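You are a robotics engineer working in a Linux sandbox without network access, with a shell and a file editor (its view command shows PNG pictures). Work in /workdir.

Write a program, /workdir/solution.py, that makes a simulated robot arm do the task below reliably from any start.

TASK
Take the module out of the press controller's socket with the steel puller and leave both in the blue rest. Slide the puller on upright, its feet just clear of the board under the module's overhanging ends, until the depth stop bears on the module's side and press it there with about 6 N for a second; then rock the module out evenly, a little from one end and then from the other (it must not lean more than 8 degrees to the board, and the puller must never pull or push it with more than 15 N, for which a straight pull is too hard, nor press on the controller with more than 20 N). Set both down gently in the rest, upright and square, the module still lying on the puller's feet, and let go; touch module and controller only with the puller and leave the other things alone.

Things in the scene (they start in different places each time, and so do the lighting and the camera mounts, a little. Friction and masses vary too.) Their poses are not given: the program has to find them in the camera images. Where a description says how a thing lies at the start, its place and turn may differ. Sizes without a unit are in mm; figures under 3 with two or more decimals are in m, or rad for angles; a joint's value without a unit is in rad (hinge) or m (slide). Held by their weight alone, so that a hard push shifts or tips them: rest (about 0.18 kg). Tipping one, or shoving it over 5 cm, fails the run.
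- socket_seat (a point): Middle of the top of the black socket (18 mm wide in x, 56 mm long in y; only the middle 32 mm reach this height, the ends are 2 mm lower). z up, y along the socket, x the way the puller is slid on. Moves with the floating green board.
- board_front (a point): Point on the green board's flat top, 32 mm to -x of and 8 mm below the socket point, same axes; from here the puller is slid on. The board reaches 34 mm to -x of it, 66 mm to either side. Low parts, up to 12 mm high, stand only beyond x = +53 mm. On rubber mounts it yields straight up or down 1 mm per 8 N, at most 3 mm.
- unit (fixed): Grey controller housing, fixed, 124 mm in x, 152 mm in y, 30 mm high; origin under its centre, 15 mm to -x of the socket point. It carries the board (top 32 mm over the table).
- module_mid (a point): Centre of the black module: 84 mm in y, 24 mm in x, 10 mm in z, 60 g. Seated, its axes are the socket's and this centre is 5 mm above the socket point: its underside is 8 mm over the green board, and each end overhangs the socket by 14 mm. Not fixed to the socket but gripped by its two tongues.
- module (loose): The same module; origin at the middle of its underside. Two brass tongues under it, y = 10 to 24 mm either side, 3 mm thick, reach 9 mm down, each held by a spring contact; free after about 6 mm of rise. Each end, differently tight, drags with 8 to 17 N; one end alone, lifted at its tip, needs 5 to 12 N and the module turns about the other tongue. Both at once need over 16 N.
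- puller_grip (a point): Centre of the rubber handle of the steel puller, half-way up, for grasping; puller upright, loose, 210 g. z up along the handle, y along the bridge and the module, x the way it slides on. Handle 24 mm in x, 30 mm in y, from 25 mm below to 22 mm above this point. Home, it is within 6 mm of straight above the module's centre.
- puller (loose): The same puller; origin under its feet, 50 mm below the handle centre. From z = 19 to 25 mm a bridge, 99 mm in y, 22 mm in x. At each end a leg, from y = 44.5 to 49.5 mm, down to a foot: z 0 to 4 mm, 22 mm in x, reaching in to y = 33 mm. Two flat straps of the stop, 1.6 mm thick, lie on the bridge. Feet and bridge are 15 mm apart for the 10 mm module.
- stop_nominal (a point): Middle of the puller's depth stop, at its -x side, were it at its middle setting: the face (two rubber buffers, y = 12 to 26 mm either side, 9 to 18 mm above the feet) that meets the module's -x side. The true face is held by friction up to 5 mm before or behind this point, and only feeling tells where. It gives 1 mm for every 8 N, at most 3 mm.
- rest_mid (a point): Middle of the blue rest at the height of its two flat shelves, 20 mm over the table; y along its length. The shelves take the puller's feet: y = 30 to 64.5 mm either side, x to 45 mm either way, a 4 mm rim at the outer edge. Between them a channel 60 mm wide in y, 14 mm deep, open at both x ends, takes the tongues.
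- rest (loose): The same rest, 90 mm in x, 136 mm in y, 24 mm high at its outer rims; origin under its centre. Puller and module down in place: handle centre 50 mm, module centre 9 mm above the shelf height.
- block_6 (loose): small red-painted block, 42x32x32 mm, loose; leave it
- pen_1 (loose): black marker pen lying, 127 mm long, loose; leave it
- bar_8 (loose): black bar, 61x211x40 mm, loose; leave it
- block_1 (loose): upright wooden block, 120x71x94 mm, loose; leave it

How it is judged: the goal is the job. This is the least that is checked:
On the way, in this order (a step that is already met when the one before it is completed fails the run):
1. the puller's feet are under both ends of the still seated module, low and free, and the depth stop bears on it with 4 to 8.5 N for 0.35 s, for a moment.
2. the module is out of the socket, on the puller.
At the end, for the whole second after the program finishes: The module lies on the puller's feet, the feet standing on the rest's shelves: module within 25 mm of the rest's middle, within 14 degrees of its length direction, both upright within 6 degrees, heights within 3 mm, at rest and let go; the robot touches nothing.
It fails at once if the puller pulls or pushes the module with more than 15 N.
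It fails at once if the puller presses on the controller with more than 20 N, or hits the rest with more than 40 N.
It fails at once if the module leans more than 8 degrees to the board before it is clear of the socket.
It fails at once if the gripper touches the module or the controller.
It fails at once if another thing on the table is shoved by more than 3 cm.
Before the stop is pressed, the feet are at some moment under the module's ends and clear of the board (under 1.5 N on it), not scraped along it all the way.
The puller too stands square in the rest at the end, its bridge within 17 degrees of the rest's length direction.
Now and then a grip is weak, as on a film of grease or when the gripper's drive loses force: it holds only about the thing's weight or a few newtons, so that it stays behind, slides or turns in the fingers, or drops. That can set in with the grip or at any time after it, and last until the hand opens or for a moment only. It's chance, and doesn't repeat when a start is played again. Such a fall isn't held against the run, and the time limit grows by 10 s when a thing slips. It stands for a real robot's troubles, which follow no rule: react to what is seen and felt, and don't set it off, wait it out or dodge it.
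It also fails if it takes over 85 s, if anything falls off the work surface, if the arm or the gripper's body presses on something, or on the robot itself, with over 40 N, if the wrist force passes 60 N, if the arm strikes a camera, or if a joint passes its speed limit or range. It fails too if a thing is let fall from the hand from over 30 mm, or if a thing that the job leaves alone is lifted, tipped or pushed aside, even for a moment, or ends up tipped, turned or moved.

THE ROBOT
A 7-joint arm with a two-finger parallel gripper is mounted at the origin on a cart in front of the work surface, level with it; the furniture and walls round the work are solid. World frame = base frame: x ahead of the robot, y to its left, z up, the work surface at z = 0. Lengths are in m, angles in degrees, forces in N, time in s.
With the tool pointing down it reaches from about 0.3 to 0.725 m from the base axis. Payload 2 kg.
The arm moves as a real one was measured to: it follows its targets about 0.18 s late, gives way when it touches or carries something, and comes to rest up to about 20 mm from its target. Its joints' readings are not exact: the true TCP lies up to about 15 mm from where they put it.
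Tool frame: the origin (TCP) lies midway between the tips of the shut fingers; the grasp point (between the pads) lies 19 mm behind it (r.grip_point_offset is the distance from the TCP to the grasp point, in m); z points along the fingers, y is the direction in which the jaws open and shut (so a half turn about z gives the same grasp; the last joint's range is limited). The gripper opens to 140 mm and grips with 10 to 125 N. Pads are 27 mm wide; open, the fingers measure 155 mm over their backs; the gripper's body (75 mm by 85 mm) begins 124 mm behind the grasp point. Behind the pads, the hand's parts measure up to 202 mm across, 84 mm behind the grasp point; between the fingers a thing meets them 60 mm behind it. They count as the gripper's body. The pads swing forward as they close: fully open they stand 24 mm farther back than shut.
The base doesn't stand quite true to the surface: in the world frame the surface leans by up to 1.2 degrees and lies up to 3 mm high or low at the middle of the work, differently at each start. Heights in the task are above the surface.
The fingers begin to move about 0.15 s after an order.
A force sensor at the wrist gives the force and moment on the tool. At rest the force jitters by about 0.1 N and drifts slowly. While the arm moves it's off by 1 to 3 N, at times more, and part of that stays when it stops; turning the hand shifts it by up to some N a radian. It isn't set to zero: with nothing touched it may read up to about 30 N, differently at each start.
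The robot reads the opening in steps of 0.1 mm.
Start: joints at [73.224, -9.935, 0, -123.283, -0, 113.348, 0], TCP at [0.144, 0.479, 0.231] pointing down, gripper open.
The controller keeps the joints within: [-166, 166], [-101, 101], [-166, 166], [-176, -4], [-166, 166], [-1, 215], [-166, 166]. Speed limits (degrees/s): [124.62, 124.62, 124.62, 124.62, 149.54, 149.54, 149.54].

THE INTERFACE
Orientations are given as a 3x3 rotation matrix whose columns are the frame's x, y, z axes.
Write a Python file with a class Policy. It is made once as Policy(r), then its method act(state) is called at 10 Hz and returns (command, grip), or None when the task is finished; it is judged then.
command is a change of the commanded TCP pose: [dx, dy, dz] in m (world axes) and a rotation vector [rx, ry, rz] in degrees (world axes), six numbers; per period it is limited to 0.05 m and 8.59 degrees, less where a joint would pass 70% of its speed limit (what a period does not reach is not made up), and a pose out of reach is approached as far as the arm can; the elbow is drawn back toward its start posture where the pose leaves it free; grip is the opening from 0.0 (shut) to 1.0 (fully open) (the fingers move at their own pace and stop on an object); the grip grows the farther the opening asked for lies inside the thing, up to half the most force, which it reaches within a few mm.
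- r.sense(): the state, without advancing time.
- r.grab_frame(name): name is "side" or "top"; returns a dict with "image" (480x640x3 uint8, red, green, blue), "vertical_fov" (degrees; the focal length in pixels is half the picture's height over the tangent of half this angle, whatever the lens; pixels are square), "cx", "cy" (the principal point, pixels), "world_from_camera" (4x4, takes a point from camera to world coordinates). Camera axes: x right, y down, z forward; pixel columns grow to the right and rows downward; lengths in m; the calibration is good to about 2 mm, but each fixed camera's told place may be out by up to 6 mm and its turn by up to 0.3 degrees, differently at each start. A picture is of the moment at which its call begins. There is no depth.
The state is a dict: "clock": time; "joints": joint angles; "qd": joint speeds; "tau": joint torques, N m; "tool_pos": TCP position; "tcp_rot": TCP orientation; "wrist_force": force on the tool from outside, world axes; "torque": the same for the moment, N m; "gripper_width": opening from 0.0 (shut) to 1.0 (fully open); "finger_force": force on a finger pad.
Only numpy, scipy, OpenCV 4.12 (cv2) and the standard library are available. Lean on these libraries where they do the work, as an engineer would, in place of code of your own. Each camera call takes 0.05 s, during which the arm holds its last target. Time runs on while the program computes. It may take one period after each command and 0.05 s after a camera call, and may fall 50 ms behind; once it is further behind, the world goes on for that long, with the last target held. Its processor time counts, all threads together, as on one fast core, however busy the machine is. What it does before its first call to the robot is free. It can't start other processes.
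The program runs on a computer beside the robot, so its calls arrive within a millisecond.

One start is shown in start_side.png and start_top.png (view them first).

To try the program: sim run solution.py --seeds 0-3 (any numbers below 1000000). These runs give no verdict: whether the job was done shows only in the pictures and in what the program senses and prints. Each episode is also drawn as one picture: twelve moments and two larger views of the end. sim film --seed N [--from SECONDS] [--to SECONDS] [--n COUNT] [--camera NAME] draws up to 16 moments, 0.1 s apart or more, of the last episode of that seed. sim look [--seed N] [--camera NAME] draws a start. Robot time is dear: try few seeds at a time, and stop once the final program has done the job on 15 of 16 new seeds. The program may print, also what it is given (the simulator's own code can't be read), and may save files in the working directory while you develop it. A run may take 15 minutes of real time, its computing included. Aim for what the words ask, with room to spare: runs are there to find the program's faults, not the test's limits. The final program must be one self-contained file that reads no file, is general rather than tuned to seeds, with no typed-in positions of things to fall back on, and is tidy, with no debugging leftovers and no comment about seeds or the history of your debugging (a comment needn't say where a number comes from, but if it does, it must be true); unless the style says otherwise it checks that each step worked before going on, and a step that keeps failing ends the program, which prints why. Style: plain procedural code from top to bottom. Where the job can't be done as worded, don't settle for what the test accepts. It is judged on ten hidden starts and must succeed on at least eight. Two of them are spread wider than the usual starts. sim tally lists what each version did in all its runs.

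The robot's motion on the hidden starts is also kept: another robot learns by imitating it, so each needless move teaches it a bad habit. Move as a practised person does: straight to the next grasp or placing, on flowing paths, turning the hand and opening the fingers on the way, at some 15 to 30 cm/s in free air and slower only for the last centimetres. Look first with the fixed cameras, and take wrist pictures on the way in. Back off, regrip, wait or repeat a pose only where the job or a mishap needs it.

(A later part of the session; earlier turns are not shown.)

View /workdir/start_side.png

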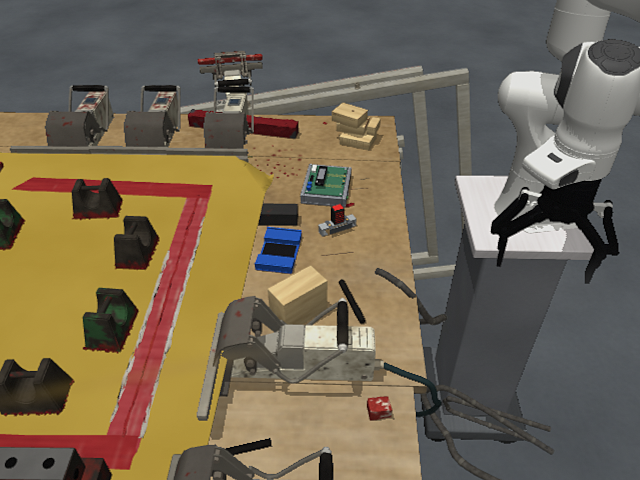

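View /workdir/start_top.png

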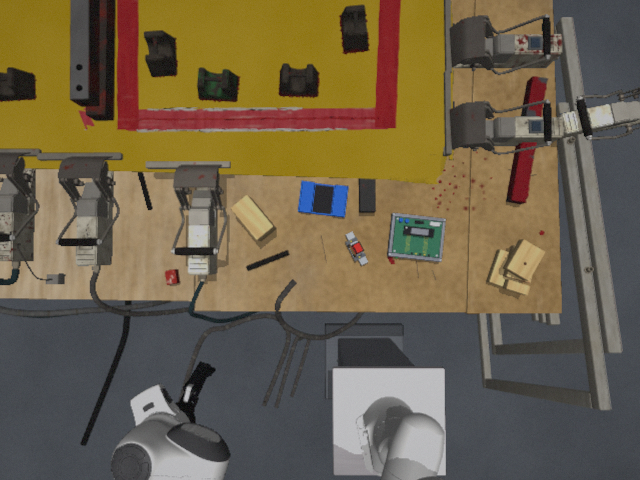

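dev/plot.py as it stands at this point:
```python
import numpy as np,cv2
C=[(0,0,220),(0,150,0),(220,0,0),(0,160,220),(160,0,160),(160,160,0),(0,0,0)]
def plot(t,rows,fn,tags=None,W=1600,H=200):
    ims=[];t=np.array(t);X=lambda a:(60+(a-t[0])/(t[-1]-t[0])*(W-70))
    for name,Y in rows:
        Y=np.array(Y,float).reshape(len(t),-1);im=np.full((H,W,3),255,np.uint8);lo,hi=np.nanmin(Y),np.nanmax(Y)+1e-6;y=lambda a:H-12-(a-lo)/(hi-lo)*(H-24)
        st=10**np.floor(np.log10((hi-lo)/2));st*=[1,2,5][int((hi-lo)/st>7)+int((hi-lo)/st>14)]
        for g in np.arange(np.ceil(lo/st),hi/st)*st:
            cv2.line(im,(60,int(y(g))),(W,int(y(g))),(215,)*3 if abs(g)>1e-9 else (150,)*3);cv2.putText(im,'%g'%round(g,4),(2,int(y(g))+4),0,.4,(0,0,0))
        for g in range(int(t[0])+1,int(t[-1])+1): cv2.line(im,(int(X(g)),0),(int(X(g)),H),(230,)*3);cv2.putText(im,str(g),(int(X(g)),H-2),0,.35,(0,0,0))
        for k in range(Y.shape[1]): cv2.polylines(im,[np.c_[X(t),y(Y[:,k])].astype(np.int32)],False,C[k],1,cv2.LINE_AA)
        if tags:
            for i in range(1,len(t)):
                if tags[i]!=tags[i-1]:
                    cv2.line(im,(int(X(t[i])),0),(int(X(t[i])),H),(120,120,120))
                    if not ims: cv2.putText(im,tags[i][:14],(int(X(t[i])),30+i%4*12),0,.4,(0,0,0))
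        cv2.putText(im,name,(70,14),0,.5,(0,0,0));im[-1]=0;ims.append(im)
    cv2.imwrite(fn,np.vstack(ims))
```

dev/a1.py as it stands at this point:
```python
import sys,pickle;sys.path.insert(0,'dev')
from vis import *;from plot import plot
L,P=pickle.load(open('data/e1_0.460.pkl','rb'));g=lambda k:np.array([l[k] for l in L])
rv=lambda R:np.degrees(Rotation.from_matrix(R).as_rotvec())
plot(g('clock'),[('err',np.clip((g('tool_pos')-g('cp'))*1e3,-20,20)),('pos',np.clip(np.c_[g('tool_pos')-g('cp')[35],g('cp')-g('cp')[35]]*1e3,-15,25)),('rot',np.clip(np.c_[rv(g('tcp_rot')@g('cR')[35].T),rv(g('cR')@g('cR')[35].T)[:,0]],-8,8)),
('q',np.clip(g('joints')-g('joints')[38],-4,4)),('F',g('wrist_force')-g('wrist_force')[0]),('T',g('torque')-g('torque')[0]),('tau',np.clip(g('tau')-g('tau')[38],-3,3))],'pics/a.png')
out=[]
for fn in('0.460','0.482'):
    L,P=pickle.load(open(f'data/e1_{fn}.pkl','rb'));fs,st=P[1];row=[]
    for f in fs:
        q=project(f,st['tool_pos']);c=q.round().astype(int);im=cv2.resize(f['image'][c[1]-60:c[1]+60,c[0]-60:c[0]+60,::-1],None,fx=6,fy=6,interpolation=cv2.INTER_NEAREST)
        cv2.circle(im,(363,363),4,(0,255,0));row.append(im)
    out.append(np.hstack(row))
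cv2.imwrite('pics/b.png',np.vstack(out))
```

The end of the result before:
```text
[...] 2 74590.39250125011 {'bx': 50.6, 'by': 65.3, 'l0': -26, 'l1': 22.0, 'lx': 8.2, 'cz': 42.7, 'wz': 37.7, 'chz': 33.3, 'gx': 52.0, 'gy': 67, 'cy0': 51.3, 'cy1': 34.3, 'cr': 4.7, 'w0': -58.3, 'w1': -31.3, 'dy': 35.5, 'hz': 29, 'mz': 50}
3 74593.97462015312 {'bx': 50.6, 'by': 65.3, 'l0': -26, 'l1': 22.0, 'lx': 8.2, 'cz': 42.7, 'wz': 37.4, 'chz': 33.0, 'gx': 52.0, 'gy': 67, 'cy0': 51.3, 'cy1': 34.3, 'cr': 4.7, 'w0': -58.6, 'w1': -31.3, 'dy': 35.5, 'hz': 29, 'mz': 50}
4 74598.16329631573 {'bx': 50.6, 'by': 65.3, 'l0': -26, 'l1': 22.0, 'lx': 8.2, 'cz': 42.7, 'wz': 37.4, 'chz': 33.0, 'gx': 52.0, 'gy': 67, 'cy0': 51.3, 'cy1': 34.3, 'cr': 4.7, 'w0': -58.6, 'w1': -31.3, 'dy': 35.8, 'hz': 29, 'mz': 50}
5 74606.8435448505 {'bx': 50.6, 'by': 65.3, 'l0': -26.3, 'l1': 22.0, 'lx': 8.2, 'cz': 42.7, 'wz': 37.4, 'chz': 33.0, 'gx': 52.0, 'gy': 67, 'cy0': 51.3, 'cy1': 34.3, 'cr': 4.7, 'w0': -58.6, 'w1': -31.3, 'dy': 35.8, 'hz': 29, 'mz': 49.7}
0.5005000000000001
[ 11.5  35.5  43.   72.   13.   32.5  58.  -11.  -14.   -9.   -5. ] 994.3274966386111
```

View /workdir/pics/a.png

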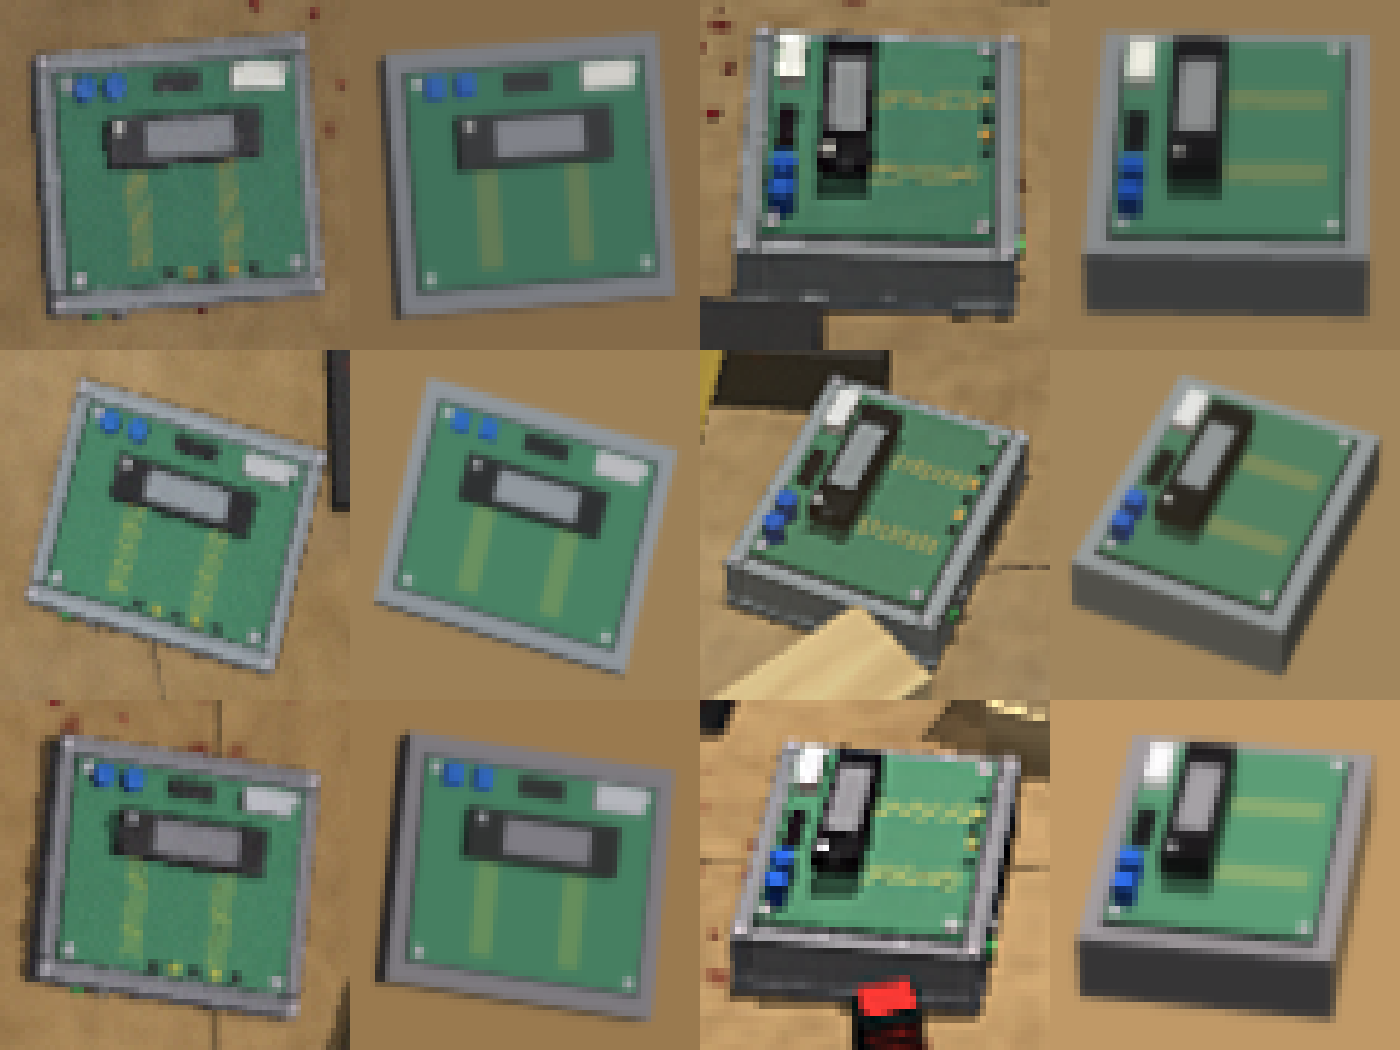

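```bash
cd /workdir; cat > solution.py <<'E'
"""Take the module out of the press controller with the puller and leave both in the rest.

The fixed cameras are read by drawing box models of the things and fitting them to the pictures.
The arm is steered in terms of the puller: a pose is [x, y, z, roll, pitch, yaw] (m, rad) of the point
under its feet, as the joint readings put it. Every step is a generator that yields one command a period.
"""
from types import SimpleNamespace

import cv2
import numpy as np
from scipy.optimize import brentq
from scipy.spatial.transform import Rotation

cv2.setNumThreads(1)

MM = 0.001
UP = np.array([0.0, 0.0, 1.0])

# The scene.
BOARD_HEIGHT = 32 * MM
SHELF_HEIGHT = 20 * MM
SOCKET_AHEAD = 15 * MM      # of the controller's centre
RUN_UP = 32 * MM            # from where the puller is put on the board to the socket
FOOT_CLEARANCE = 2 * MM     # half of the feet's play under the module
TRAVEL_HEIGHT = 75 * MM     # of the feet
GRASP_HEIGHT = 37 * MM      # of the TCP over the feet
PULLER_WEIGHT = 2.06
MODULE_WEIGHT = 0.59

# The arm: kinematics, and its springs, friction and sag as identified from test moves.
LINKS = [(0, 0.333, 0), (0, 0, -1), (0, 0.316, 1), (0.0825, 0, 1), (-0.0825, 0.384, -1), (0, 0, 1), (0.088, 0, 1)]
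FLANGE_REACH, TCP_REACH = 0.107, 0.35087
START_JOINTS = np.radians([73.224, -9.935, 0, -123.283, 0, 113.348, 0])
ELBOW_PULL = 0.07 * np.array([0, 1, 1, 1, 1, 1, 0])
JOINT_STIFFNESS = np.diag([40.0, 30, 50, 25, 35, 25, 10])
FLANGE_STIFFNESS = np.diag([400.0, 400, 400, 15, 15, 15])
JOINT_FRICTION = 0.9 * np.array([0.8, 1.1, 0.66, 1.0, 0.72, 0.85, 0.47])
JOINT_SAG = np.array([-0.1, -1.35, 0.1, 0.5, -0.05, -0.07, 0.08])
LAG = np.array([0, 0.25, 0.45, 0.3, 0])     # share of the last five targets in the present pose
HAND_MOMENT = 3.3                           # N m per rad of tilt, of the hand with the puller
WRIST_RANGE = np.radians(155)
OPEN, SHUT = 0.5, 0.0


class GiveUp(Exception):
    """A step keeps failing."""


# ---------------------------------------------------------------- geometry

def turn(rotvec):
    return Rotation.from_rotvec(rotvec).as_matrix()


def heading(yaw):
    return turn(yaw * UP)


def axes(pose):
    return Rotation.from_euler("xyz", pose[3:]).as_matrix()


def wrap(angle, period=2 * np.pi):
    return (angle + period / 2) % period - period / 2


def difference(a, b):
    """The shift and rotation vector that take (position, rotation) b to a."""
    return np.r_[a[0] - b[0], Rotation.from_matrix(a[1] @ b[1].T).as_rotvec()]


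def displaced(frame, step):
    return frame[0] + step[:3], turn(step[3:]) @ frame[1]


def shifted(pose, x=0.0, y=0.0, z=0.0):
    """The pose moved along its own level axes."""
    return pose + np.r_[heading(pose[5]) @ [x, y, z], 0, 0, 0]


def focal_length(frame):
    return frame["image"].shape[0] / 2 / np.tan(np.radians(frame["vertical_fov"] / 2))


def eye(frame):
    return frame["world_from_camera"][:3, 3]


def project(frame, points):
    seen = (points - eye(frame)) @ frame["world_from_camera"][:3, :3]
    return seen[..., :2] / seen[..., 2:] * focal_length(frame) + [frame["cx"], frame["cy"]]


def unproject(frame, pixel, height):
    ray = frame["world_from_camera"][:3, :3] @ [pixel[0] - frame["cx"], pixel[1] - frame["cy"], focal_length(frame)]
    return eye(frame) + ray * (height - eye(frame)[2]) / ray[2]


# ---------------------------------------------------------------- how the things look
# A box is (material, x range, y range, z range) in mm. Sizes are from the task or fitted to pictures.

COLOURS = dict(steel=(160, 160, 165), far_steel=(160, 160, 165), foot=(90, 90, 92), strap=(85, 85, 90),
               stop=(45, 45, 50), brass=(190, 160, 70), rubber=(30, 22, 22), red=(210, 40, 35), finger=(20, 20, 22),
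               grey=(125, 128, 135), gap=(45, 45, 50), green=(60, 120, 85), dark_green=(40, 80, 55),
               trace=(90, 125, 70), black=(40, 40, 42), label=(130, 132, 140), white=(190, 190, 190),
               blue=(35, 85, 180), shadow=(85, 68, 45))
COLOURLESS = ("steel", "far_steel", "foot", "strap", "stop")
BOX_CORNERS = np.array([[i, j, k] for i in (0, 1) for j in (0, 1) for k in (0, 1)])
BOX_FACES = np.array([[0, 1, 3, 2], [4, 5, 7, 6], [0, 1, 5, 4], [2, 3, 7, 6], [1, 3, 7, 5]])
BOX_NORMALS = np.array([[-1.0, 0, 0], [1, 0, 0], [0, -1, 0], [0, 1, 0], [0, 0, 1]])
SUBPIXELS = 6


def pair(material, x, y, z, mirrored=None):
    return [(material, x, y, z), (mirrored or material, x, (-y[1], -y[0]), z)]


CONTROLLER = [
    ("grey", (-62, 62), (-76, 76), (0, 29)), ("gap", (-52, 52), (-67, 67), (29.9, 30)),
    ("green", (-50.6, 50.6), (-65.3, 65.3), (30, 32)), *pair("trace", (-43, 5), (19, 31), (31.9, 32)),
    ("dark_green", (3, 27), (-42, 42), (31.95, 32)),
    *pair("steel", (-48.3, -43.7), (57.7, 62.3), (32, 33)), *pair("steel", (43.7, 48.3), (57.7, 62.3), (32, 33)),
    ("blue", (38.3, 47.7), (46.6, 56), (32, 42.7)), ("blue", (38.3, 47.7), (29.6, 39), (32, 42.7)),
    ("black", (38.5, 47.5), (-14, 12), (32, 33)), ("white", (37, 49), (-58.6, -31.3), (32, 37.4)),
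    ("black", (6, 24), (-28, 28), (32, 40)), ("black", (3, 27), (-42, 42), (40, 50)),
    ("label", (6.8, 23.2), (-26, 22), (50, 50.1)), ("white", (20, 24), (33.6, 37.6), (50, 50.2))]
REST = [
    ("blue", (-44, 44), (-68, 68), (0, 6)), ("black", (-39, 39), (-27, 27), (5.9, 6.3)),
    *pair("blue", (-45, 45), (30, 68), (6, 20)), *pair("blue", (-45, 45), (64.5, 68), (20, 24))]
MODULE_ON_FEET = [("black", (-12, 12), (-42, 42), (4, 14))]


def puller_body(stop):
    """The puller's large parts, with the stop's face at x = stop (mm)."""
    return [*pair("steel", (-10.4, 10.4), (44.5, 48.9), (0.01, 19), "far_steel"),
            *pair("steel", (-10.4, 10.4), (0, 48.9), (19, 25), "far_steel"),
            ("stop", (stop - 7.7, stop - 2.2), (-30.5, 30.5), (9.8, 24.5)),
            ("rubber", (-11, 11), (-14, 14), (25.02, 69.5))]


def puller_trim(stop):
    return [*pair("foot", (-11, 11), (33, 44.5), (0, 4)),
            *pair("strap", (stop - 7.7, stop + 26.7), (19.7, 29.7), (25, 26.6)),
            *pair("brass", (stop + 6, stop + 10.2), (22.9, 27.1), (25.01, 28.3)),
            ("red", (-8.7, 8.7), (-12, 12), (69.5, 71.8))]


def fingers(gap, tips):
    """Both fingers in the puller's axes, for the gap between them and the height of their tips (mm)."""
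    pad, link = gap / 2 + np.array([0.5, 8]), gap / 2 + np.array([-2, 23])
    return [box for side in (1, -1) for box in (
        ("finger", sorted(side * pad), (-12.5, 12.5), (tips, tips + 66)),
        ("finger", sorted(side * link), (-14, 14), (tips + 66, tips + 130)))]


def box_faces(boxes):
    spans = np.array([box[1:] for box in boxes], float) * MM
    return spans[:, [0, 1, 2], BOX_CORNERS][:, BOX_FACES].reshape(-1, 4, 3), np.repeat(spans, 5, axis=0)


def make_model(boxes, casters=(), sun=(0, 0)):
    """Faces to draw; those of one material and direction share a colour. Casters throw a shadow on z = 0."""
    quads, spans = box_faces(boxes)
    normals = np.tile(BOX_NORMALS, (len(boxes), 1))
    paints = [(box[0], face) for box in boxes for face in range(5)]
    if casters:
        shadow, _ = box_faces(casters)
        shadow += shadow[..., 2:] * [*sun, -1]
        quads = np.concatenate([quads, shadow])
        spans = np.concatenate([spans, -np.ones((len(shadow), 3, 2))])
        normals = np.concatenate([normals, np.tile(UP, (len(shadow), 1))])
        paints += [("shadow", 4)] * len(shadow)
    palette = sorted(set(paints))
    return SimpleNamespace(
        quads=quads, normals=normals, centres=spans.mean(2), bottoms=spans[:, 2, 0],
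        labels=[palette.index(paint) + 1 for paint in paints],
        colours=np.array([np.multiply(COLOURS[name], 1 if face == 4 else 0.7) for name, face in palette], np.float32),
        colourless=np.array([name in COLOURLESS or (name == "rubber" and face > 1) for name, face in palette], float))


def standing_puller(stop, sun):
    return make_model(puller_body(stop) + puller_trim(stop), puller_body(stop), sun)


# ---------------------------------------------------------------- fitting a model to a picture

def cut_out(frame, model, place, rotation, margin=4, backdrop=None):
    """The part of the picture round a model. The backdrop is an earlier picture without the thing there."""
    pixels = project(frame, model.quads.reshape(-1, 3) @ rotation.T + place)
    size = np.array(frame["image"].shape[1::-1])
    low = np.clip(np.floor(pixels.min(0)) - margin, 0, size - 1).astype(int)
    high = np.clip(np.ceil(pixels.max(0)) + margin + 1, low + 1, size).astype(int)
    part = np.s_[low[1]:high[1], low[0]:high[0]]
    view = SimpleNamespace(frame=frame, low=low, size=high - low, image=frame["image"][part].astype(np.float32))
    view.visible = np.ones(view.image.shape[:2], np.float32)
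    view.backdrop = None if backdrop is None else backdrop["image"][part].astype(np.float32) + 1
    return view


def draw(view, model, place, rotation):
    """Each pixel's share of background (layer 0) and of each of the model's colours."""
    camera = (eye(view.frame) - place) @ rotation
    facing = np.sum((camera - model.quads[:, 0]) * model.normals, axis=1) > 0
    order = np.lexsort((-np.linalg.norm((model.centres - camera)[:, :2], axis=1), model.bottoms))
    corners = (project(view.frame, model.quads @ rotation.T + place) - view.low + 0.5) * SUBPIXELS - 0.5
    corners = np.round(corners * 16).astype(np.int32)
    labels = np.zeros(view.size[::-1] * SUBPIXELS, np.uint8)
    for face in order[facing[order]]:
        cv2.fillConvexPoly(labels, corners[face], model.labels[face], cv2.LINE_8, 4)
    (width, height), layers = view.size, len(model.colours) + 1
    rows, columns = (np.arange(count) // SUBPIXELS * layers for count in labels.shape)
    counts = np.bincount((rows[:, None] * width + columns + labels).ravel(), minlength=height * width * layers)
    return cv2.GaussianBlur(counts.reshape(height, width, layers).astype(np.float32) / SUBPIXELS ** 2, (3, 3), 0.5)


def lighting(image, colour, brightest=1.1):
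    """By how much the colour would have to be shaded to look like each pixel."""
    return np.clip(np.sum(image * colour, -1) / np.sum(colour * colour, -1), 0.4, brightest)


def mismatch(error):
    """Squared colour error in units of the usual one; hue counts more than brightness."""
    return (4 * np.sum(error ** 2, -1) - np.sum(error, -1) ** 2) / 20 ** 2


def explain(view, model, place, rotation):
    """Colour the drawn model so that it resembles the picture most."""
    shares = draw(view, model, place, rotation)
    bare = (shares[..., 0] > 0.97) * view.visible
    if view.backdrop is None:
        ground = np.median(view.image[bare > 0], axis=0)
    else:
        light = lighting(view.image, view.backdrop)
        nearby = (cv2.GaussianBlur(light * bare, (7, 7), 1) + 1e-4) / (cv2.GaussianBlur(bare, (7, 7), 1) + 2e-4)
        ground = view.backdrop * np.where(bare > 0, light, nearby)[..., None]
    wanted = (view.image - shares[..., :1] * ground).reshape(-1, 3)
    mix = shares[..., 1:].reshape(len(wanted), -1)
    same_hue = 100 * (np.diag(model.colourless)
                      - np.outer(model.colourless, model.colourless) / max(model.colourless.sum(), 1))
    colours = model.colours
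    for leniency in (9, 1.5, 1):
        trust = view.visible.ravel() / (1 + np.sum((wanted - mix @ colours) ** 2, -1) / (leniency * 20 ** 2))
        normal = (mix.T * trust) @ mix + 0.3 * np.eye(len(colours))
        pull = (mix.T * trust) @ wanted + 0.3 * model.colours
        grey = pull.mean(1, keepdims=True)
        colours = (np.linalg.solve(normal, grey) + np.linalg.solve(normal + same_hue, pull - grey)).astype(np.float32)
    error = wanted - mix @ colours
    return SimpleNamespace(colours=colours, ground=ground, error=error,
                           trust=view.visible.ravel() / (1 + mismatch(error)),
                           cost=view.visible.ravel() @ np.log1p(mismatch(error)))


def refine(view, model, place, rotation, turning=True, rounds=8):
    """Fit x, y and, if asked, the heading. Also returns the covariance of x and y."""
    probes = np.diag([MM, MM, 0, 0, 0, 0.02])[[0, 1, 5] if turning else [0, 1]]
    for _ in range(rounds):
        match = explain(view, model, place, rotation)
        slopes = []
        for probe in probes:
            ahead, behind = (draw(view, model, *displaced((place, rotation), side * probe)) for side in (1, -1))
            change = (ahead - behind) / 2
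            slopes.append((change[..., 1:] @ match.colours + change[..., :1] * match.ground).ravel())
        weighted = np.array(slopes) * np.repeat(match.trust, 3)
        spread = np.linalg.inv(weighted @ np.transpose(slopes) + 10 * np.eye(len(probes)))
        step = 1.4 * spread @ weighted @ match.error.ravel()
        place, rotation = displaced((place, rotation), step @ probes)
        if abs(step).max() < 0.08:
            break
    return place, rotation, spread[:2, :2] * (30 * MM) ** 2


def yaw_of(rotation):
    return np.arctan2(rotation[1, 0], rotation[0, 0])


def search(view, model, place, rotation, reach):
    """Slide the model by whole pixels. Returns the best place and how much better than the backdrop it fits there."""
    def misfit(colour, brightest):
        return np.log1p(mismatch(view.image - lighting(view.image, colour, brightest)[..., None] * colour))

    shares = draw(view, model, place, rotation)[reach:-reach, reach:-reach]
    empty = misfit(view.backdrop, 1.1)
    gain = sum(cv2.matchTemplate((empty - misfit(colour, 1.4)) * view.visible, shares[..., layer], cv2.TM_CCORR)
               for layer, colour in enumerate(model.colours, 1) if shares[..., layer].sum() > 2)
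    _, best, _, shift = cv2.minMaxLoc(gain)
    found = unproject(view.frame, project(view.frame, place) + shift - reach, place[2])
    return found, best / np.sum(1 - shares[..., 0])


# ---------------------------------------------------------------- finding the things

def coloured_patch(frame, hsv_low, hsv_high, height, size, bridging):
    """Place and heading of the patch of this colour that is nearest to the given (x, y) size."""
    mask = cv2.inRange(cv2.cvtColor(frame["image"], cv2.COLOR_RGB2HSV), hsv_low, hsv_high)
    mask = cv2.morphologyEx(mask, cv2.MORPH_OPEN, np.ones((2 + bridging // 7,) * 2))
    mask = cv2.morphologyEx(mask, cv2.MORPH_CLOSE, np.ones((bridging, bridging)))
    patches = []
    for outline in cv2.findContours(mask, cv2.RETR_EXTERNAL, cv2.CHAIN_APPROX_SIMPLE)[0]:
        corners = [unproject(frame, pixel, height)[:2] for pixel in cv2.convexHull(outline)[:, 0]]
        centre, sides, angle = cv2.minAreaRect(np.float32(corners))
        yaw = wrap(np.radians(angle + 90 * (sides[0] > sides[1])), np.pi)
        patches.append((np.abs(np.sort(sides) - size).max(), np.array([*centre, 0]), yaw))
    misfit, place, yaw = min(patches, key=lambda patch: patch[0], default=(np.inf, None, None))
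    return (place, yaw) if misfit < 30 * MM else None


def find_controller(top, side):
    """The controller's place as each camera has it, and its heading."""
    model = make_model(CONTROLLER)
    patches = [coloured_patch(frame, (50, 60, 55), (90, 255, 255), BOARD_HEIGHT, (0.102, 0.132), 9)
               for frame in (top, side)]
    if patches[0] is None:
        raise GiveUp("the controller is not to be seen")
    place, yaw = patches[0]
    view = cut_out(top, model, place, heading(yaw))
    yaw = min((yaw, yaw + np.pi), key=lambda option: explain(view, model, place, heading(option)).cost)
    place, rotation, _ = refine(view, model, place, heading(yaw))
    side_place = (patches[1] or patches[0])[0]
    view = cut_out(side, model, side_place, rotation)
    side_place, _, _ = refine(view, model, side_place, rotation, rounds=20)
    return SimpleNamespace(places=[place, side_place], yaw=yaw_of(rotation))


def find_rest(top):
    patch = coloured_patch(top, (100, 110, 60), (125, 255, 255), SHELF_HEIGHT, (0.090, 0.136), 29)
    if patch is None:
        raise GiveUp("the rest is not to be seen")
    model, place, rotation = make_model(REST), patch[0], heading(patch[1])
    place, rotation, _ = refine(cut_out(top, model, place, rotation), model, place, rotation, rounds=3)
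    return SimpleNamespace(place=place, yaw=yaw_of(rotation))


def spot_puller(top):
    """Rough place and bridge direction: a red cap with steel on two opposite sides."""
    red, green, blue = cv2.split(top["image"].astype(np.float32))
    redness = cv2.blur((red - green) * (red > 2.0 * np.maximum(green, blue)), (7, 7))
    steel = cv2.inRange(cv2.cvtColor(top["image"], cv2.COLOR_RGB2HSV), (0, 0, 90), (180, 50, 255))
    steel = cv2.blur(steel.astype(np.float32) / 255, (5, 5))
    yaws = np.radians(np.arange(0, 180, 3))
    ends = 40 * MM * np.c_[-np.sin(yaws), np.cos(yaws), 0 * yaws]
    best, found = 40, None
    for row, column in np.argwhere((redness == cv2.dilate(redness, np.ones((9, 9)))) & (redness > 60)):
        place = unproject(top, (column, row), 72 * MM) * [1, 1, 0]
        pixels = project(top, place + 25 * MM * UP + [ends, -ends]).astype(np.float32)
        at_ends = cv2.remap(steel, pixels, None, cv2.INTER_LINEAR)
        score = at_ends.min(0) - np.roll(at_ends.mean(0), len(yaws) // 2)
        score = redness[row, column] * np.mean([np.roll(score, k) for k in range(-2, 3)], axis=0)
        if score.max() > best:
            best, found = score.max(), (place, yaws[score.argmax()])
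    if found is None:
        raise GiveUp("no upright puller is to be seen")
    return found


def find_puller(top, side, side_offset):
    """The puller's place as each camera has it, its heading and the setting of its stop."""
    place, yaw = spot_puller(top)
    options = []
    plain = standing_puller(-9, (0, 0))
    views = [cut_out(top, plain, place, heading(yaw)), cut_out(side, plain, place + side_offset, heading(yaw))]
    for rotation in (heading(yaw), heading(yaw + np.pi)):
        places, model = [place, place + side_offset], plain

        def cost(candidate):
            return sum(explain(view, candidate, at, rotation).cost for view, at in zip(views, places))

        for rounds in (4, 2):
            places[0], rotation, _ = refine(views[0], model, places[0], rotation, rounds=rounds)
            places[1], _, _ = refine(views[1], model, places[1], rotation, turning=False, rounds=rounds + 2)
            if model is plain:
                stop = min(range(-17, -6, 2), key=lambda option: cost(standing_puller(option, (0, 0))))
                model = min((standing_puller(stop, (x, y)) for x in (-0.2, 0, 0.2) for y in (-0.2, 0, 0.2)), key=cost)
        options.append(SimpleNamespace(cost=cost(model), places=places, yaw=yaw_of(rotation), stop=stop))
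    return min(options, key=lambda option: option.cost)


def survey(bot):
    frames = [bot.robot.grab_frame(name) for name in ("top", "side")]
    unit = find_controller(*frames)
    return SimpleNamespace(frames=frames, unit=unit, rest=find_rest(frames[0]),
                           puller=find_puller(*frames, unit.places[1] - unit.places[0]))


# ---------------------------------------------------------------- moving the arm

def link_frames(joints):
    frames = [np.eye(4)]
    for (a, d, twist), angle in zip(LINKS, joints):
        c, s, straight = np.cos(angle), np.sin(angle), 1 - abs(twist)
        frames.append(frames[-1] @ [[c, -s, 0, a], [s * straight, c * straight, -twist, -d * twist],
                                    [s * twist, c * twist, straight, d * straight], [0, 0, 0, 1]])
    return np.array(frames[1:])


def on_tool_axis(links, reach):
    return links[-1, :3, 3] + reach * links[-1, :3, 2]


def jacobian(links, point):
    return np.vstack([np.cross(links[:, :3, 2], point - links[:, :3, 3]).T, links[:, :3, 2].T])


def hand_rotation(side):
    """The tool's axes in the puller's: pointing down, the jaws across the handle's ribbed faces."""
    return heading(side * np.pi / 2) @ np.diag([1.0, -1, -1])


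def make_bot(robot):
    links = link_frames(START_JOINTS)
    start = on_tool_axis(links, TCP_REACH), links[-1, :3, :3]
    bot = SimpleNamespace(robot=robot, state=robot.sense(), commanded=start, aim=start, grip=1.0, load=0.0,
                          trim=np.zeros(6), sliding=np.zeros(7), stretch=np.zeros(7), readings=[], zero=np.zeros(6))
    return bot


def pose_now(bot):
    rotation = bot.state["tcp_rot"] @ hand_rotation(bot.side).T
    angles = Rotation.from_matrix(rotation).as_euler("xyz")
    joints = np.radians(bot.state["joints"])
    wound = joints[0] + joints[2] - joints[6] - bot.side * np.pi / 2
    angles[2] = wound + wrap(angles[2] - wound)
    return np.r_[bot.state["tool_pos"] - GRASP_HEIGHT * rotation[:, 2], angles]


def tool_frame(bot, pose):
    return pose[:3] + GRASP_HEIGHT * axes(pose)[:, 2], axes(pose) @ hand_rotation(bot.side)


def restart_from(bot, pose):
    """Drop what is left of the planned motion and carry on from this pose."""
    bot.goal, bot.legs, bot.targets = pose.copy(), [], [pose.copy()] * len(LAG)
    bot.aim = displaced(tool_frame(bot, pose), bot.trim)


def plan(bot, pose, seconds, after=0.0):
    """Add a smooth leg that ends at the pose. Legs that overlap in time blend into one path."""
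    bot.legs.append(SimpleNamespace(change=pose - bot.goal, seconds=seconds, time=-after))
    bot.goal = pose.copy()


def travel_time(change):
    return max(0.7, 0.4 + np.linalg.norm(change[:3]) / 0.24, abs(change[5]) / np.radians(55))


def tick(bot, push=(0.0, 0.0, 0.0), soft=(0, 0, 0)):
    """One period along the planned path, pushing with a force and yielding along the soft axes (puller's axes).

    The arm hangs on its target by springs, so the target is put off by as much as load and joint friction stretch them.
    """
    target = bot.goal.copy()
    for leg in bot.legs:
        leg.time += 0.1
        done = np.clip(leg.time / leg.seconds, 0, 1)
        target -= leg.change * (1 - done * done * (3 - 2 * done))
    bot.legs = [leg for leg in bot.legs if leg.time < leg.seconds]

    level = heading(target[5])
    error = difference(tool_frame(bot, LAG @ bot.targets), (bot.state["tool_pos"], bot.state["tcp_rot"]))
    error[:3] -= level @ (error[:3] @ level * soft)
    recent = (bot.targets[-1] - bot.targets[0]) * [1, 1, 1, 0.1, 0.1, 0.1]
    bot.trim += 0.22 * np.clip(error, -0.01, 0.01) / (1 + recent @ recent / 0.015 ** 2)
    bot.trim = np.clip(bot.trim, -0.025, 0.025)
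    bot.targets = bot.targets[1:] + [target]
    aim = displaced(tool_frame(bot, target), bot.trim)

    joints = np.radians(bot.state["joints"])
    links = link_frames(joints)
    at_tool, at_flange, at_feet = (jacobian(links, on_tool_axis(links, reach))
                                   for reach in (TCP_REACH, FLANGE_REACH, TCP_REACH + 25 * MM))
    compliance = np.linalg.inv(JOINT_STIFFNESS + at_flange.T @ FLANGE_STIFFNESS @ at_flange)
    torque = JOINT_SAG + at_feet[:3].T @ (level @ push + bot.load * UP)
    joint_step = np.linalg.pinv(at_tool) @ difference(aim, bot.aim)
    elbow = np.linalg.svd(at_tool)[2][-1]
    drawn_back = elbow @ (ELBOW_PULL * (START_JOINTS - joints - bot.stretch))

    def springs(swing):
        sliding = np.clip(bot.sliding + (joint_step + swing * elbow) / 0.0008, -1, 1)
        return sliding, compliance @ (torque + JOINT_FRICTION * sliding)

    bot.sliding, bot.stretch = springs(
        brentq(lambda swing: swing + elbow @ (springs(swing)[1] - bot.stretch) - drawn_back, -1, 1))
    step = difference(displaced(aim, at_tool @ bot.stretch), bot.commanded)
    step /= max(1, np.linalg.norm(step[:3]) / 0.045, np.linalg.norm(step[3:]) / np.radians(8.5))
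    bot.aim, bot.commanded = aim, displaced(bot.commanded, step)
    yield np.r_[step[:3], np.degrees(step[3:])], bot.grip

    moment = bot.state["torque"] + HAND_MOMENT * np.cross(bot.state["tcp_rot"][:, 2], UP)
    bot.readings = bot.readings[-3:] + [np.r_[bot.state["wrist_force"], moment]]


def follow(bot, until=0.0):
    """Run the planned path until so many seconds of it are left."""
    while any(leg.seconds - leg.time > until for leg in bot.legs):
        yield from tick(bot)


def dwell(bot, periods):
    for _ in range(periods):
        yield from tick(bot)


def zero_force(bot):
    bot.zero = np.mean(bot.readings, axis=0)


def felt(bot):
    """Force on the puller and moment about its feet since the sensor was zeroed, in its level axes."""
    force, moment = np.split(bot.readings[-1] - bot.zero, 2)
    lever = (TCP_REACH + GRASP_HEIGHT - FLANGE_REACH) * bot.state["tcp_rot"][:, 2]
    level = heading(bot.goal[5])
    return force @ level, (moment - np.cross(lever, force)) @ level


# ---------------------------------------------------------------- seeing the hand

def hide_arm(view, joints):
    """Leave out the pixels where the wrist or forearm may be in the way."""
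    links = link_frames(np.radians(joints))
    balls = [(on_tool_axis(links, reach), 0.052) for reach in np.arange(-0.06, 0.22, 0.02)]
    balls += [((links[6] @ [0.055, 0.055, 0.13, 1])[:3], 0.05)]
    balls += [((links[4] @ [0, y, z, 1])[:3], 0.06) for y in (0, 0.04, 0.08) for z in (0, -0.06, -0.12)]
    for centre, radius in balls:
        pixel = np.round(project(view.frame, centre) - view.low).astype(int)
        size = focal_length(view.frame) * radius / np.linalg.norm(centre - eye(view.frame))
        cv2.circle(view.visible, pixel.tolist(), int(size + 1), 0, -1)


def sight(bot, scene, camera, boxes, shift, reach):
    """Where camera 0 (top) or 1 (side) sees what the hand carries, less where the joint readings put it."""
    bot.state = bot.robot.sense()
    frame = bot.robot.grab_frame(("top", "side")[camera])
    pose, model = pose_now(bot), make_model(boxes)
    place, rotation = pose[:3] + shift, axes(pose - [0, 0, 0, bot.level_roll, 0, 0])
    low_parts = make_model([box for box in boxes if box[3][0] < 70])

    def view_at(centre, margin):
        view = cut_out(frame, low_parts, centre, rotation, margin, scene.frames[camera])
        if camera == 0:
            hide_arm(view, bot.state["joints"])
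        return view

    place, evidence = search(view_at(place, reach + 1), model, place, rotation, reach)
    place, _, covariance = refine(view_at(place, 3), model, place, rotation, turning=False, rounds=5)
    return SimpleNamespace(shift=place - pose[:3], covariance=covariance, evidence=evidence, ray=place - eye(frame))


def combine(shift, doubt, sightings):
    """Correct a shift, known to the given deviations, by sightings (shift, covariance, line of sight)."""
    information, pull = np.diag(1 / np.square(doubt)), np.zeros(3)
    for seen, covariance, ray in sightings:
        across = np.c_[np.eye(2), -ray[:2] / ray[2]]
        weight = across.T @ np.linalg.inv(covariance + (0.3 * MM) ** 2 * np.eye(2))
        information, pull = information + weight @ across, pull + weight @ across @ (seen - shift)
    return shift + np.linalg.solve(information, pull)


def sight_puller(bot, scene, height_doubt, reach):
    """Update bot.shift, which takes the puller's place by the joint readings to its place in the top camera's world."""
    boxes = puller_body(scene.puller.stop) + puller_trim(scene.puller.stop) + fingers(24, GRASP_HEIGHT / MM)
    sightings = []
    for camera in (1, 0):
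        offset = scene.unit.places[camera] - scene.unit.places[0]
        seen = sight(bot, scene, camera, boxes, bot.shift + offset, reach)
        sightings.append((seen.shift - offset, seen.covariance, seen.ray))
    bot.shift = combine(bot.shift, [10 * MM, 10 * MM, height_doubt], sightings[:1])


# ---------------------------------------------------------------- the steps of the job

def wrist_angle(place, yaw, side):
    return np.arctan2(place[1], place[0]) - yaw - side * np.pi / 2


def reachable_yaw(place, yaw, side):
    """The same heading, wound so that the last joint is nearest the middle of its range."""
    angle = wrist_angle(place, yaw, side)
    return yaw + angle - wrap(angle)


def choose_side(bot, scene):
    """Of the two ways round to take the handle, the one within the wrist's range that turns the hand least."""
    def effort(side):
        things = (scene.puller, scene.unit)
        yaws = [reachable_yaw(thing.places[0], thing.yaw, side) for thing in things]
        worst = max(abs(wrist_angle(thing.places[0], yaw, side)) for thing, yaw in zip(things, yaws))
        start = yaw_of(bot.state["tcp_rot"]) - side * np.pi / 2
        return np.abs(np.diff([start, *yaws])).sum() + 100 * max(0, worst - WRIST_RANGE)

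    bot.side, bot.level_roll = min((1, -1), key=effort), 0.0
    restart_from(bot, pose_now(bot))


def upright_at(bot, place, yaw):
    """The pose, by the joint readings, that puts the puller at a place in the top camera's world."""
    return np.r_[place - bot.shift, bot.level_roll, 0, reachable_yaw(place, yaw, bot.side)]


def home_pose(bot, scene):
    """The puller standing on the board, centred under the module."""
    return shifted(upright_at(bot, scene.unit.places[0], scene.unit.yaw), x=SOCKET_AHEAD, z=BOARD_HEIGHT)


def grasp_puller(bot, scene):
    puller = scene.puller
    bot.grip = OPEN
    above = shifted(upright_at(bot, puller.places[0], puller.yaw), z=60 * MM)
    seconds = travel_time(above - bot.goal)
    plan(bot, shifted(above, z=60 * MM), seconds)
    plan(bot, above, 1.1, after=seconds - 0.9)
    yield from follow(bot)
    offset = puller.places[1] - puller.places[0]
    seen = sight(bot, scene, 1, fingers(70, GRASP_HEIGHT / MM + 6), bot.shift + offset, 10)
    bot.shift = combine(bot.shift, [7 * MM, 7 * MM, 5 * MM], [(seen.shift - offset, seen.covariance, seen.ray)])
    around = upright_at(bot, puller.places[0], puller.yaw)
    plan(bot, np.r_[around[:2], bot.goal[2:]], 0.4)
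    plan(bot, around, 0.9)
    yield from follow(bot)
    bot.grip = SHUT
    yield from dwell(bot, 9)
    bot.load = PULLER_WEIGHT


def carry(bot, pose):
    """Up, across and down to the pose in one sweep."""
    height = TRAVEL_HEIGHT - bot.shift[2]
    rise = max(height - bot.goal[2], 0)
    plan(bot, shifted(bot.goal, z=rise), 0.8)
    seconds = travel_time(pose - bot.goal)
    plan(bot, np.r_[pose[:2], bot.goal[2], pose[3:]], seconds, after=0.5)
    plan(bot, pose, 0.7, after=seconds + 0.1)
    yield from follow(bot)


def creep(bot, x=0.0, z=0.0):
    bot.goal = shifted(bot.goal, x=x, z=z)
    yield from tick(bot)


def touch_down(bot, depth):
    for period in range(int(depth / (1.4 * MM))):
        yield from creep(bot, z=-1.4 * MM)
        if period < 4:
            zero_force(bot)
        elif felt(bot)[0][2] > 1.3:
            restart_from(bot, np.r_[bot.goal[:2], pose_now(bot)[2], bot.goal[3:]])
            return
    raise GiveUp("the puller's feet found nothing to stand on")


def level_on_board(bot):
    push, first = 6.0, None
    for _ in range(40):
        yield from tick(bot, push=(0, 0, -push), soft=(1, 1, 1))
        force, moment = felt(bot)
        push = np.clip(push + 0.15 * (6 - force[2]), 2, 10)
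        if force[2] > 3.5:
            lever = moment[0] / force[2]
            first = first or np.sign(lever)
            if lever * first < 20 * MM:
                pose = pose_now(bot)
                bot.level_roll, bot.shift[2] = pose[3], BOARD_HEIGHT - force[2] / 8 * MM - pose[2]
                restart_from(bot, pose)
                return
            bot.goal[3] += first * np.radians(0.2)
    raise GiveUp("the puller would not stand on both feet")


def slide_on(bot, scene):
    home = shifted(home_pose(bot, scene), z=FOOT_CLEARANCE)
    for _ in range(4):
        plan(bot, shifted(home, x=-RUN_UP + 2 * MM), 0.4)
        yield from dwell(bot, 7)
        zero_force(bot)
        for _ in range(40):
            yield from creep(bot, x=1.5 * MM)
            force, moment = felt(bot)
            if force[0] < -2:
                break
        depth = (pose_now(bot) - home)[:3] @ heading(home[5])[:, 0]
        restart_from(bot, shifted(home, x=depth))
        print("slide", depth, force, moment)
        if depth > -9 * MM:
            return
        home = shifted(home, y=np.sign(moment[2]) * 2.5 * MM)
    raise GiveUp("the puller would not slide on")


def press_stop(bot):
    push, held = 5.5, 0
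    for period in range(50):
        yield from tick(bot, push=(push, 0, 0), soft=(1, 1, 0))
        force = -felt(bot)[0][0]
        if period > 2:
            push = np.clip(push + 0.25 * (6 - force), 1, 11)
        held = held + 1 if 4.8 < force < 7.4 else 0
        if held > 10:
            return
    raise GiveUp("the stop could not be pressed steadily")


def rock_out(bot, scene):
    seated = home_pose(bot, scene)[2] + 4 * MM
    swing, side, push = np.radians(3), 1, 0.0
    for period in range(250):
        pose = pose_now(bot)
        bot.goal[3] += side * np.radians(0.45)
        if side * (bot.goal[3] - bot.level_roll) > swing:
            side = -side
        bot.goal[2] += np.clip(pose[2] - bot.goal[2], 0, 0.5 * MM)
        yield from tick(bot, push=(0, 0, push), soft=(1, 1, 1))
        pull = -felt(bot)[0][2]
        push = np.clip(push + np.clip(0.2 * (9.5 - pull), -1, 1), 0, 11)
        rise = pose_now(bot)[2] - seated
        if rise > 11 * MM or (rise > 6 * MM and pull < 3):
            bot.load += MODULE_WEIGHT
            restart_from(bot, shifted(pose_now(bot), z=8 * MM))
            plan(bot, np.r_[bot.goal[:3], bot.level_roll, 0, bot.goal[5]], 0.6)
            return
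    raise GiveUp("the module would not come out")


def set_down(bot, scene):
    yaw = bot.goal[5] + wrap(scene.rest.yaw - bot.goal[5], np.pi)
    yield from carry(bot, shifted(upright_at(bot, scene.rest.place, yaw), z=SHELF_HEIGHT + 18 * MM))
    yield from touch_down(bot, 45 * MM)
    bot.load = 0.0
    for _ in range(4):
        yield from tick(bot, push=(0, 0, -1), soft=(1, 1, 1))
    bot.grip = OPEN
    yield from dwell(bot, 5)
    plan(bot, shifted(bot.goal, z=80 * MM), 0.8)
    yield from follow(bot)


def job(bot):
    try:
        scene = survey(bot)
        bot.shift = np.zeros(3)
        choose_side(bot, scene)
        yield from grasp_puller(bot, scene)
        yield from carry(bot, shifted(home_pose(bot, scene), x=-RUN_UP - 4 * MM, z=24 * MM))
        sight_puller(bot, scene, 5 * MM, 7)
        plan(bot, shifted(home_pose(bot, scene), x=-RUN_UP, z=18 * MM), 0.5)
        yield from touch_down(bot, 45 * MM)
        yield from level_on_board(bot)
        sight_puller(bot, scene, 0.1 * MM, 4)
        yield from slide_on(bot, scene)
        yield from press_stop(bot)
        yield from rock_out(bot, scene)
        yield from set_down(bot, scene)
    except GiveUp as reason:
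        print("Giving up:", reason)


class Policy:
    def __init__(self, r):
        self.bot = make_bot(r)
        self.steps = job(self.bot)

    def act(self, state):
        self.bot.state = state
        return next(self.steps, None)
E
cat > dev/wrap.py <<'E'

import pickle, time, traceback
np.set_printoptions(precision=2,suppress=True,linewidth=170)
_P=Policy;_sight=sight;_survey=survey;REC=dict(log=[],pics=[],sights=[])
def survey(bot):
    s=_survey(bot);REC['scene']=s;print('KEY %.6f'%eye(s.frames[0])[0],'unit',s.unit.places[0],'%.0f'%np.degrees(s.unit.yaw),'puller',s.puller.places[0],'%.0f'%np.degrees(s.puller.yaw),s.puller.stop,'t %.2f'%bot.robot.sense()['clock']);return s
def sight(bot,scene,camera,boxes,shift,reach,*a,**k):
    s=_sight(bot,scene,camera,boxes,shift,reach,*a,**k);off=scene.unit.places[camera]-scene.unit.places[0]
    REC['sights'].append(dict(pic=len(REC['pics'])-1,camera=camera,boxes=boxes,shift=shift.copy(),reach=reach,state=bot.state,side=bot.side,roll=bot.level_roll,res=s))
    if VERB: print(' see t%.1f cam%d n%d'%(bot.state['clock'],camera,len(boxes)),(s.shift-off)*1e3,'d',(s.shift-shift)[:2]*1e3,'sd',np.sqrt(np.diag(s.covariance))*1e3,'ev %.2f dt %.2f'%(s.evidence,bot.robot.sense()['clock']-bot.state['clock']))
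    return s
class Rob:
    def __init__(s,r): s.r=r;s.sense=r.sense
    def grab_frame(s,n): st=s.r.sense();f=s.r.grab_frame(n);REC['pics'].append((n,f,st));return f
if PROBE:
    _press=press_stop
    def press_stop(bot,*a):
        g=bot.goal.copy();plan(bot,shifted(g,x=-3*MM),.3);yield from dwell(bot,6);ys=[];h=home_pose(bot,REC['scene'])
        for sg in(1,-1):
            for i in range(30):
                bot.goal=shifted(bot.goal,y=sg*.7*MM);yield from tick(bot,soft=(0,1,0))
                if felt(bot)[0][1]*sg<-1.5:break
            ys.append(((pose_now(bot)-h)[:3]@heading(h[5]))[1]*1e3)
        y=np.mean(ys);REC['true']=bot.shift-heading(h[5])[:,1]*y*MM;print('PROBE',np.array(ys),'centre %.2f'%y,'true shift',REC['true']*1e3)
        plan(bot,g,.5);yield from dwell(bot,7)
        return (yield from _press(bot,*a))
class Policy(_P):
    def __init__(s,r): super().__init__(Rob(r));s.last=None
    def act(s,st):
        try: o=super().act(st)
        except Exception: print(traceback.format_exc());o=None
        b=s.bot;g=s.steps;names=[]
        while g is not None and hasattr(g,'gi_code'): names.append(g.gi_code.co_name);g=g.gi_yieldfrom
        names=[n for n in names if n not in('tick','follow','dwell','creep')]
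        if o is not None:
            REC['log'].append(dict(st,tag=names[-1],pose=pose_now(b),ref=LAG@b.targets,trim=b.trim.copy(),cmd=o[0],grip=o[1],zero=b.zero,felt=np.r_[felt(b)] if b.readings else np.zeros(6),home=home_pose(b,REC['scene'])))
        else:
            for n in('top','side'): b.robot.grab_frame(n)
            pickle.dump(REC,open('/workdir/data/r_%.6f.pkl'%eye(REC['pics'][0][1])[0],'wb'))
        return o
E
cat > dev/go.sh <<'E'
cd /workdir; (cat solution.py; echo "PROBE=${2:-0};VERB=${3:-1}"; cat dev/wrap.py ${4:-/dev/null}) > dev/run.py
sim run dev/run.py --seeds $1 | tee -a dev/all.log | awk '{print} /^seed/{s=$2; sub(":","",s)} /KEY/{system("mv data/r_"$2".pkl data/run"s".pkl")}'
E
cat > dev/pl.py <<'E'
import sys,pickle;sys.path[:0]=['dev','.']
from solution import *;from plot import plot
R=pickle.load(open(f'data/run{sys.argv[1]}.pkl','rb'));a,b=map(float,sys.argv[2:4]);L=[l for l in R['log'] if a<l['clock']<b];g=lambda k:np.array([l[k] for l in L])
h=L[-1]['home'];H=heading(h[5]);P=g('pose')-h;E=g('pose')-g('ref')
plot(g('clock'),[('pos',np.clip(P[:,:3]@H*1e3,-8,16)),('ang',np.clip(np.degrees(P[:,3:]),-5,5)),('err',np.clip(E[:,:3]@H*1e3,-5,5)),('F',np.clip(g('felt')[:,:3],-16,16)),('M',np.clip(g('felt')[:,3:],-1,1)),('finger',np.c_[g('finger_force'),g('gripper_width')*140])],sys.argv[4] if len(sys.argv)>4 else 'pics/a.png',list(g('tag')))
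E
bash dev/go.sh 0-1 1
```

```text
seed 0: ran (33.35 s, 0.3 s of it while the program computed)
  peaks (forces smoothed over 0.04 s; joint_speed as a share of its limit): {'wrist_N': 12.63, 'joint_speed': 0.5}
  printed:
    KEY 0.459787 unit [ 0.55 -0.1   0.  ] -20 puller [0.45 0.02 0.  ] 132 -17 t 0.40
     see t3.4 cam1 n4 [ -5.78 -32.02  -0.  ] d [ -6.15 -29.26] sd [0.11 0.76] ev 2.18 dt 0.05
     see t8.9 cam1 n17 [-3.42 20.04 10.44] d [ 2.16 35.21] sd [0.12 0.24] ev 1.40 dt 0.05
     see t9.0 cam0 n17 [-5.83  6.17 10.44] d [-0.25 21.34] sd [0.63 0.69] ev 0.07 dt 0.05
     see t11.2 cam1 n17 [-3.1  16.54  8.74] d [-0.06  7.85] sd [0.12 0.28] ev 1.38 dt 0.05
     see t11.3 cam0 n17 [-1.34 20.02  8.74] d [ 1.71 11.34] sd [0.32 0.33] ev 0.30 dt 0.05
    slide -0.02827888616635623 [-2.58  0.28  0.56] [-0.02  0.09 -0.05]
    slide -0.02808672788280922 [-2.26  0.38  0.29] [-0.1   0.09 -0.03]
    slide 0.0009634219455239025 [-2.2  -0.01  0.84] [-0.02  0.17 -0.02]
    PROBE [-3.23 -7.63] centre -5.43 true shift [-1.27 21.64  8.74]
seed 1: ran (35.72 s, 0.27 s of it while the program computed)
  peaks (forces smoothed over 0.04 s; joint_speed as a share of its limit): {'wrist_N': 13.2, 'joint_speed': 0.47}
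  printed:
    KEY 0.481759 unit [ 0.61 -0.15  0.  ] 18 puller [ 0.48 -0.06  0.  ] 99 -9 t 0.37
     see t3.8 cam1 n4 [-11.42  17.25   0.  ] d [-11.05  18.82] sd [0.1  0.38] ev 2.30 dt 0.05
     see t8.0 cam1 n17 [-9.09 10.62 -6.54] d [2.31 0.99] sd [0.15 0.39] ev 1.29 dt 0.05
     see t8.1 cam0 n17 [-0.63 -1.61 -6.54] d [ 10.76 -11.25] sd [9.49 9.49] ev 0.00 dt 0.05
     see t10.1 cam1 n17 [-9.96 11.83 -5.75] d [-0.89  1.52] sd [0.16 0.41] ev 1.23 dt 0.05
     see t10.2 cam0 n17 [-20.72  19.12  -5.75] d [-11.64   8.81] sd [8.06 2.88] ev 0.00 dt 0.05
    slide -0.02280250422804232 [-2.3   0.27  0.42] [-0.01  0.09 -0.06]
    slide -0.02258208673986514 [-2.57  0.41  0.06] [ 0.01  0.15 -0.07]
    slide -0.022452761626051525 [-2.32  0.33  0.83] [-0.02  0.3  -0.08]
    slide -0.0012984035731163652 [-2.41  0.    0.69] [-0.03  0.27 -0.02]
    PROBE [ -5.07 -10.34] centre -7.71 true shift [-12.36  19.15  -5.75]
seed 0 drawn, picture: /workdir/pics/film_20_0.png
seed 1 drawn, picture: /workdir/pics/film_20_1.png
2 run
```

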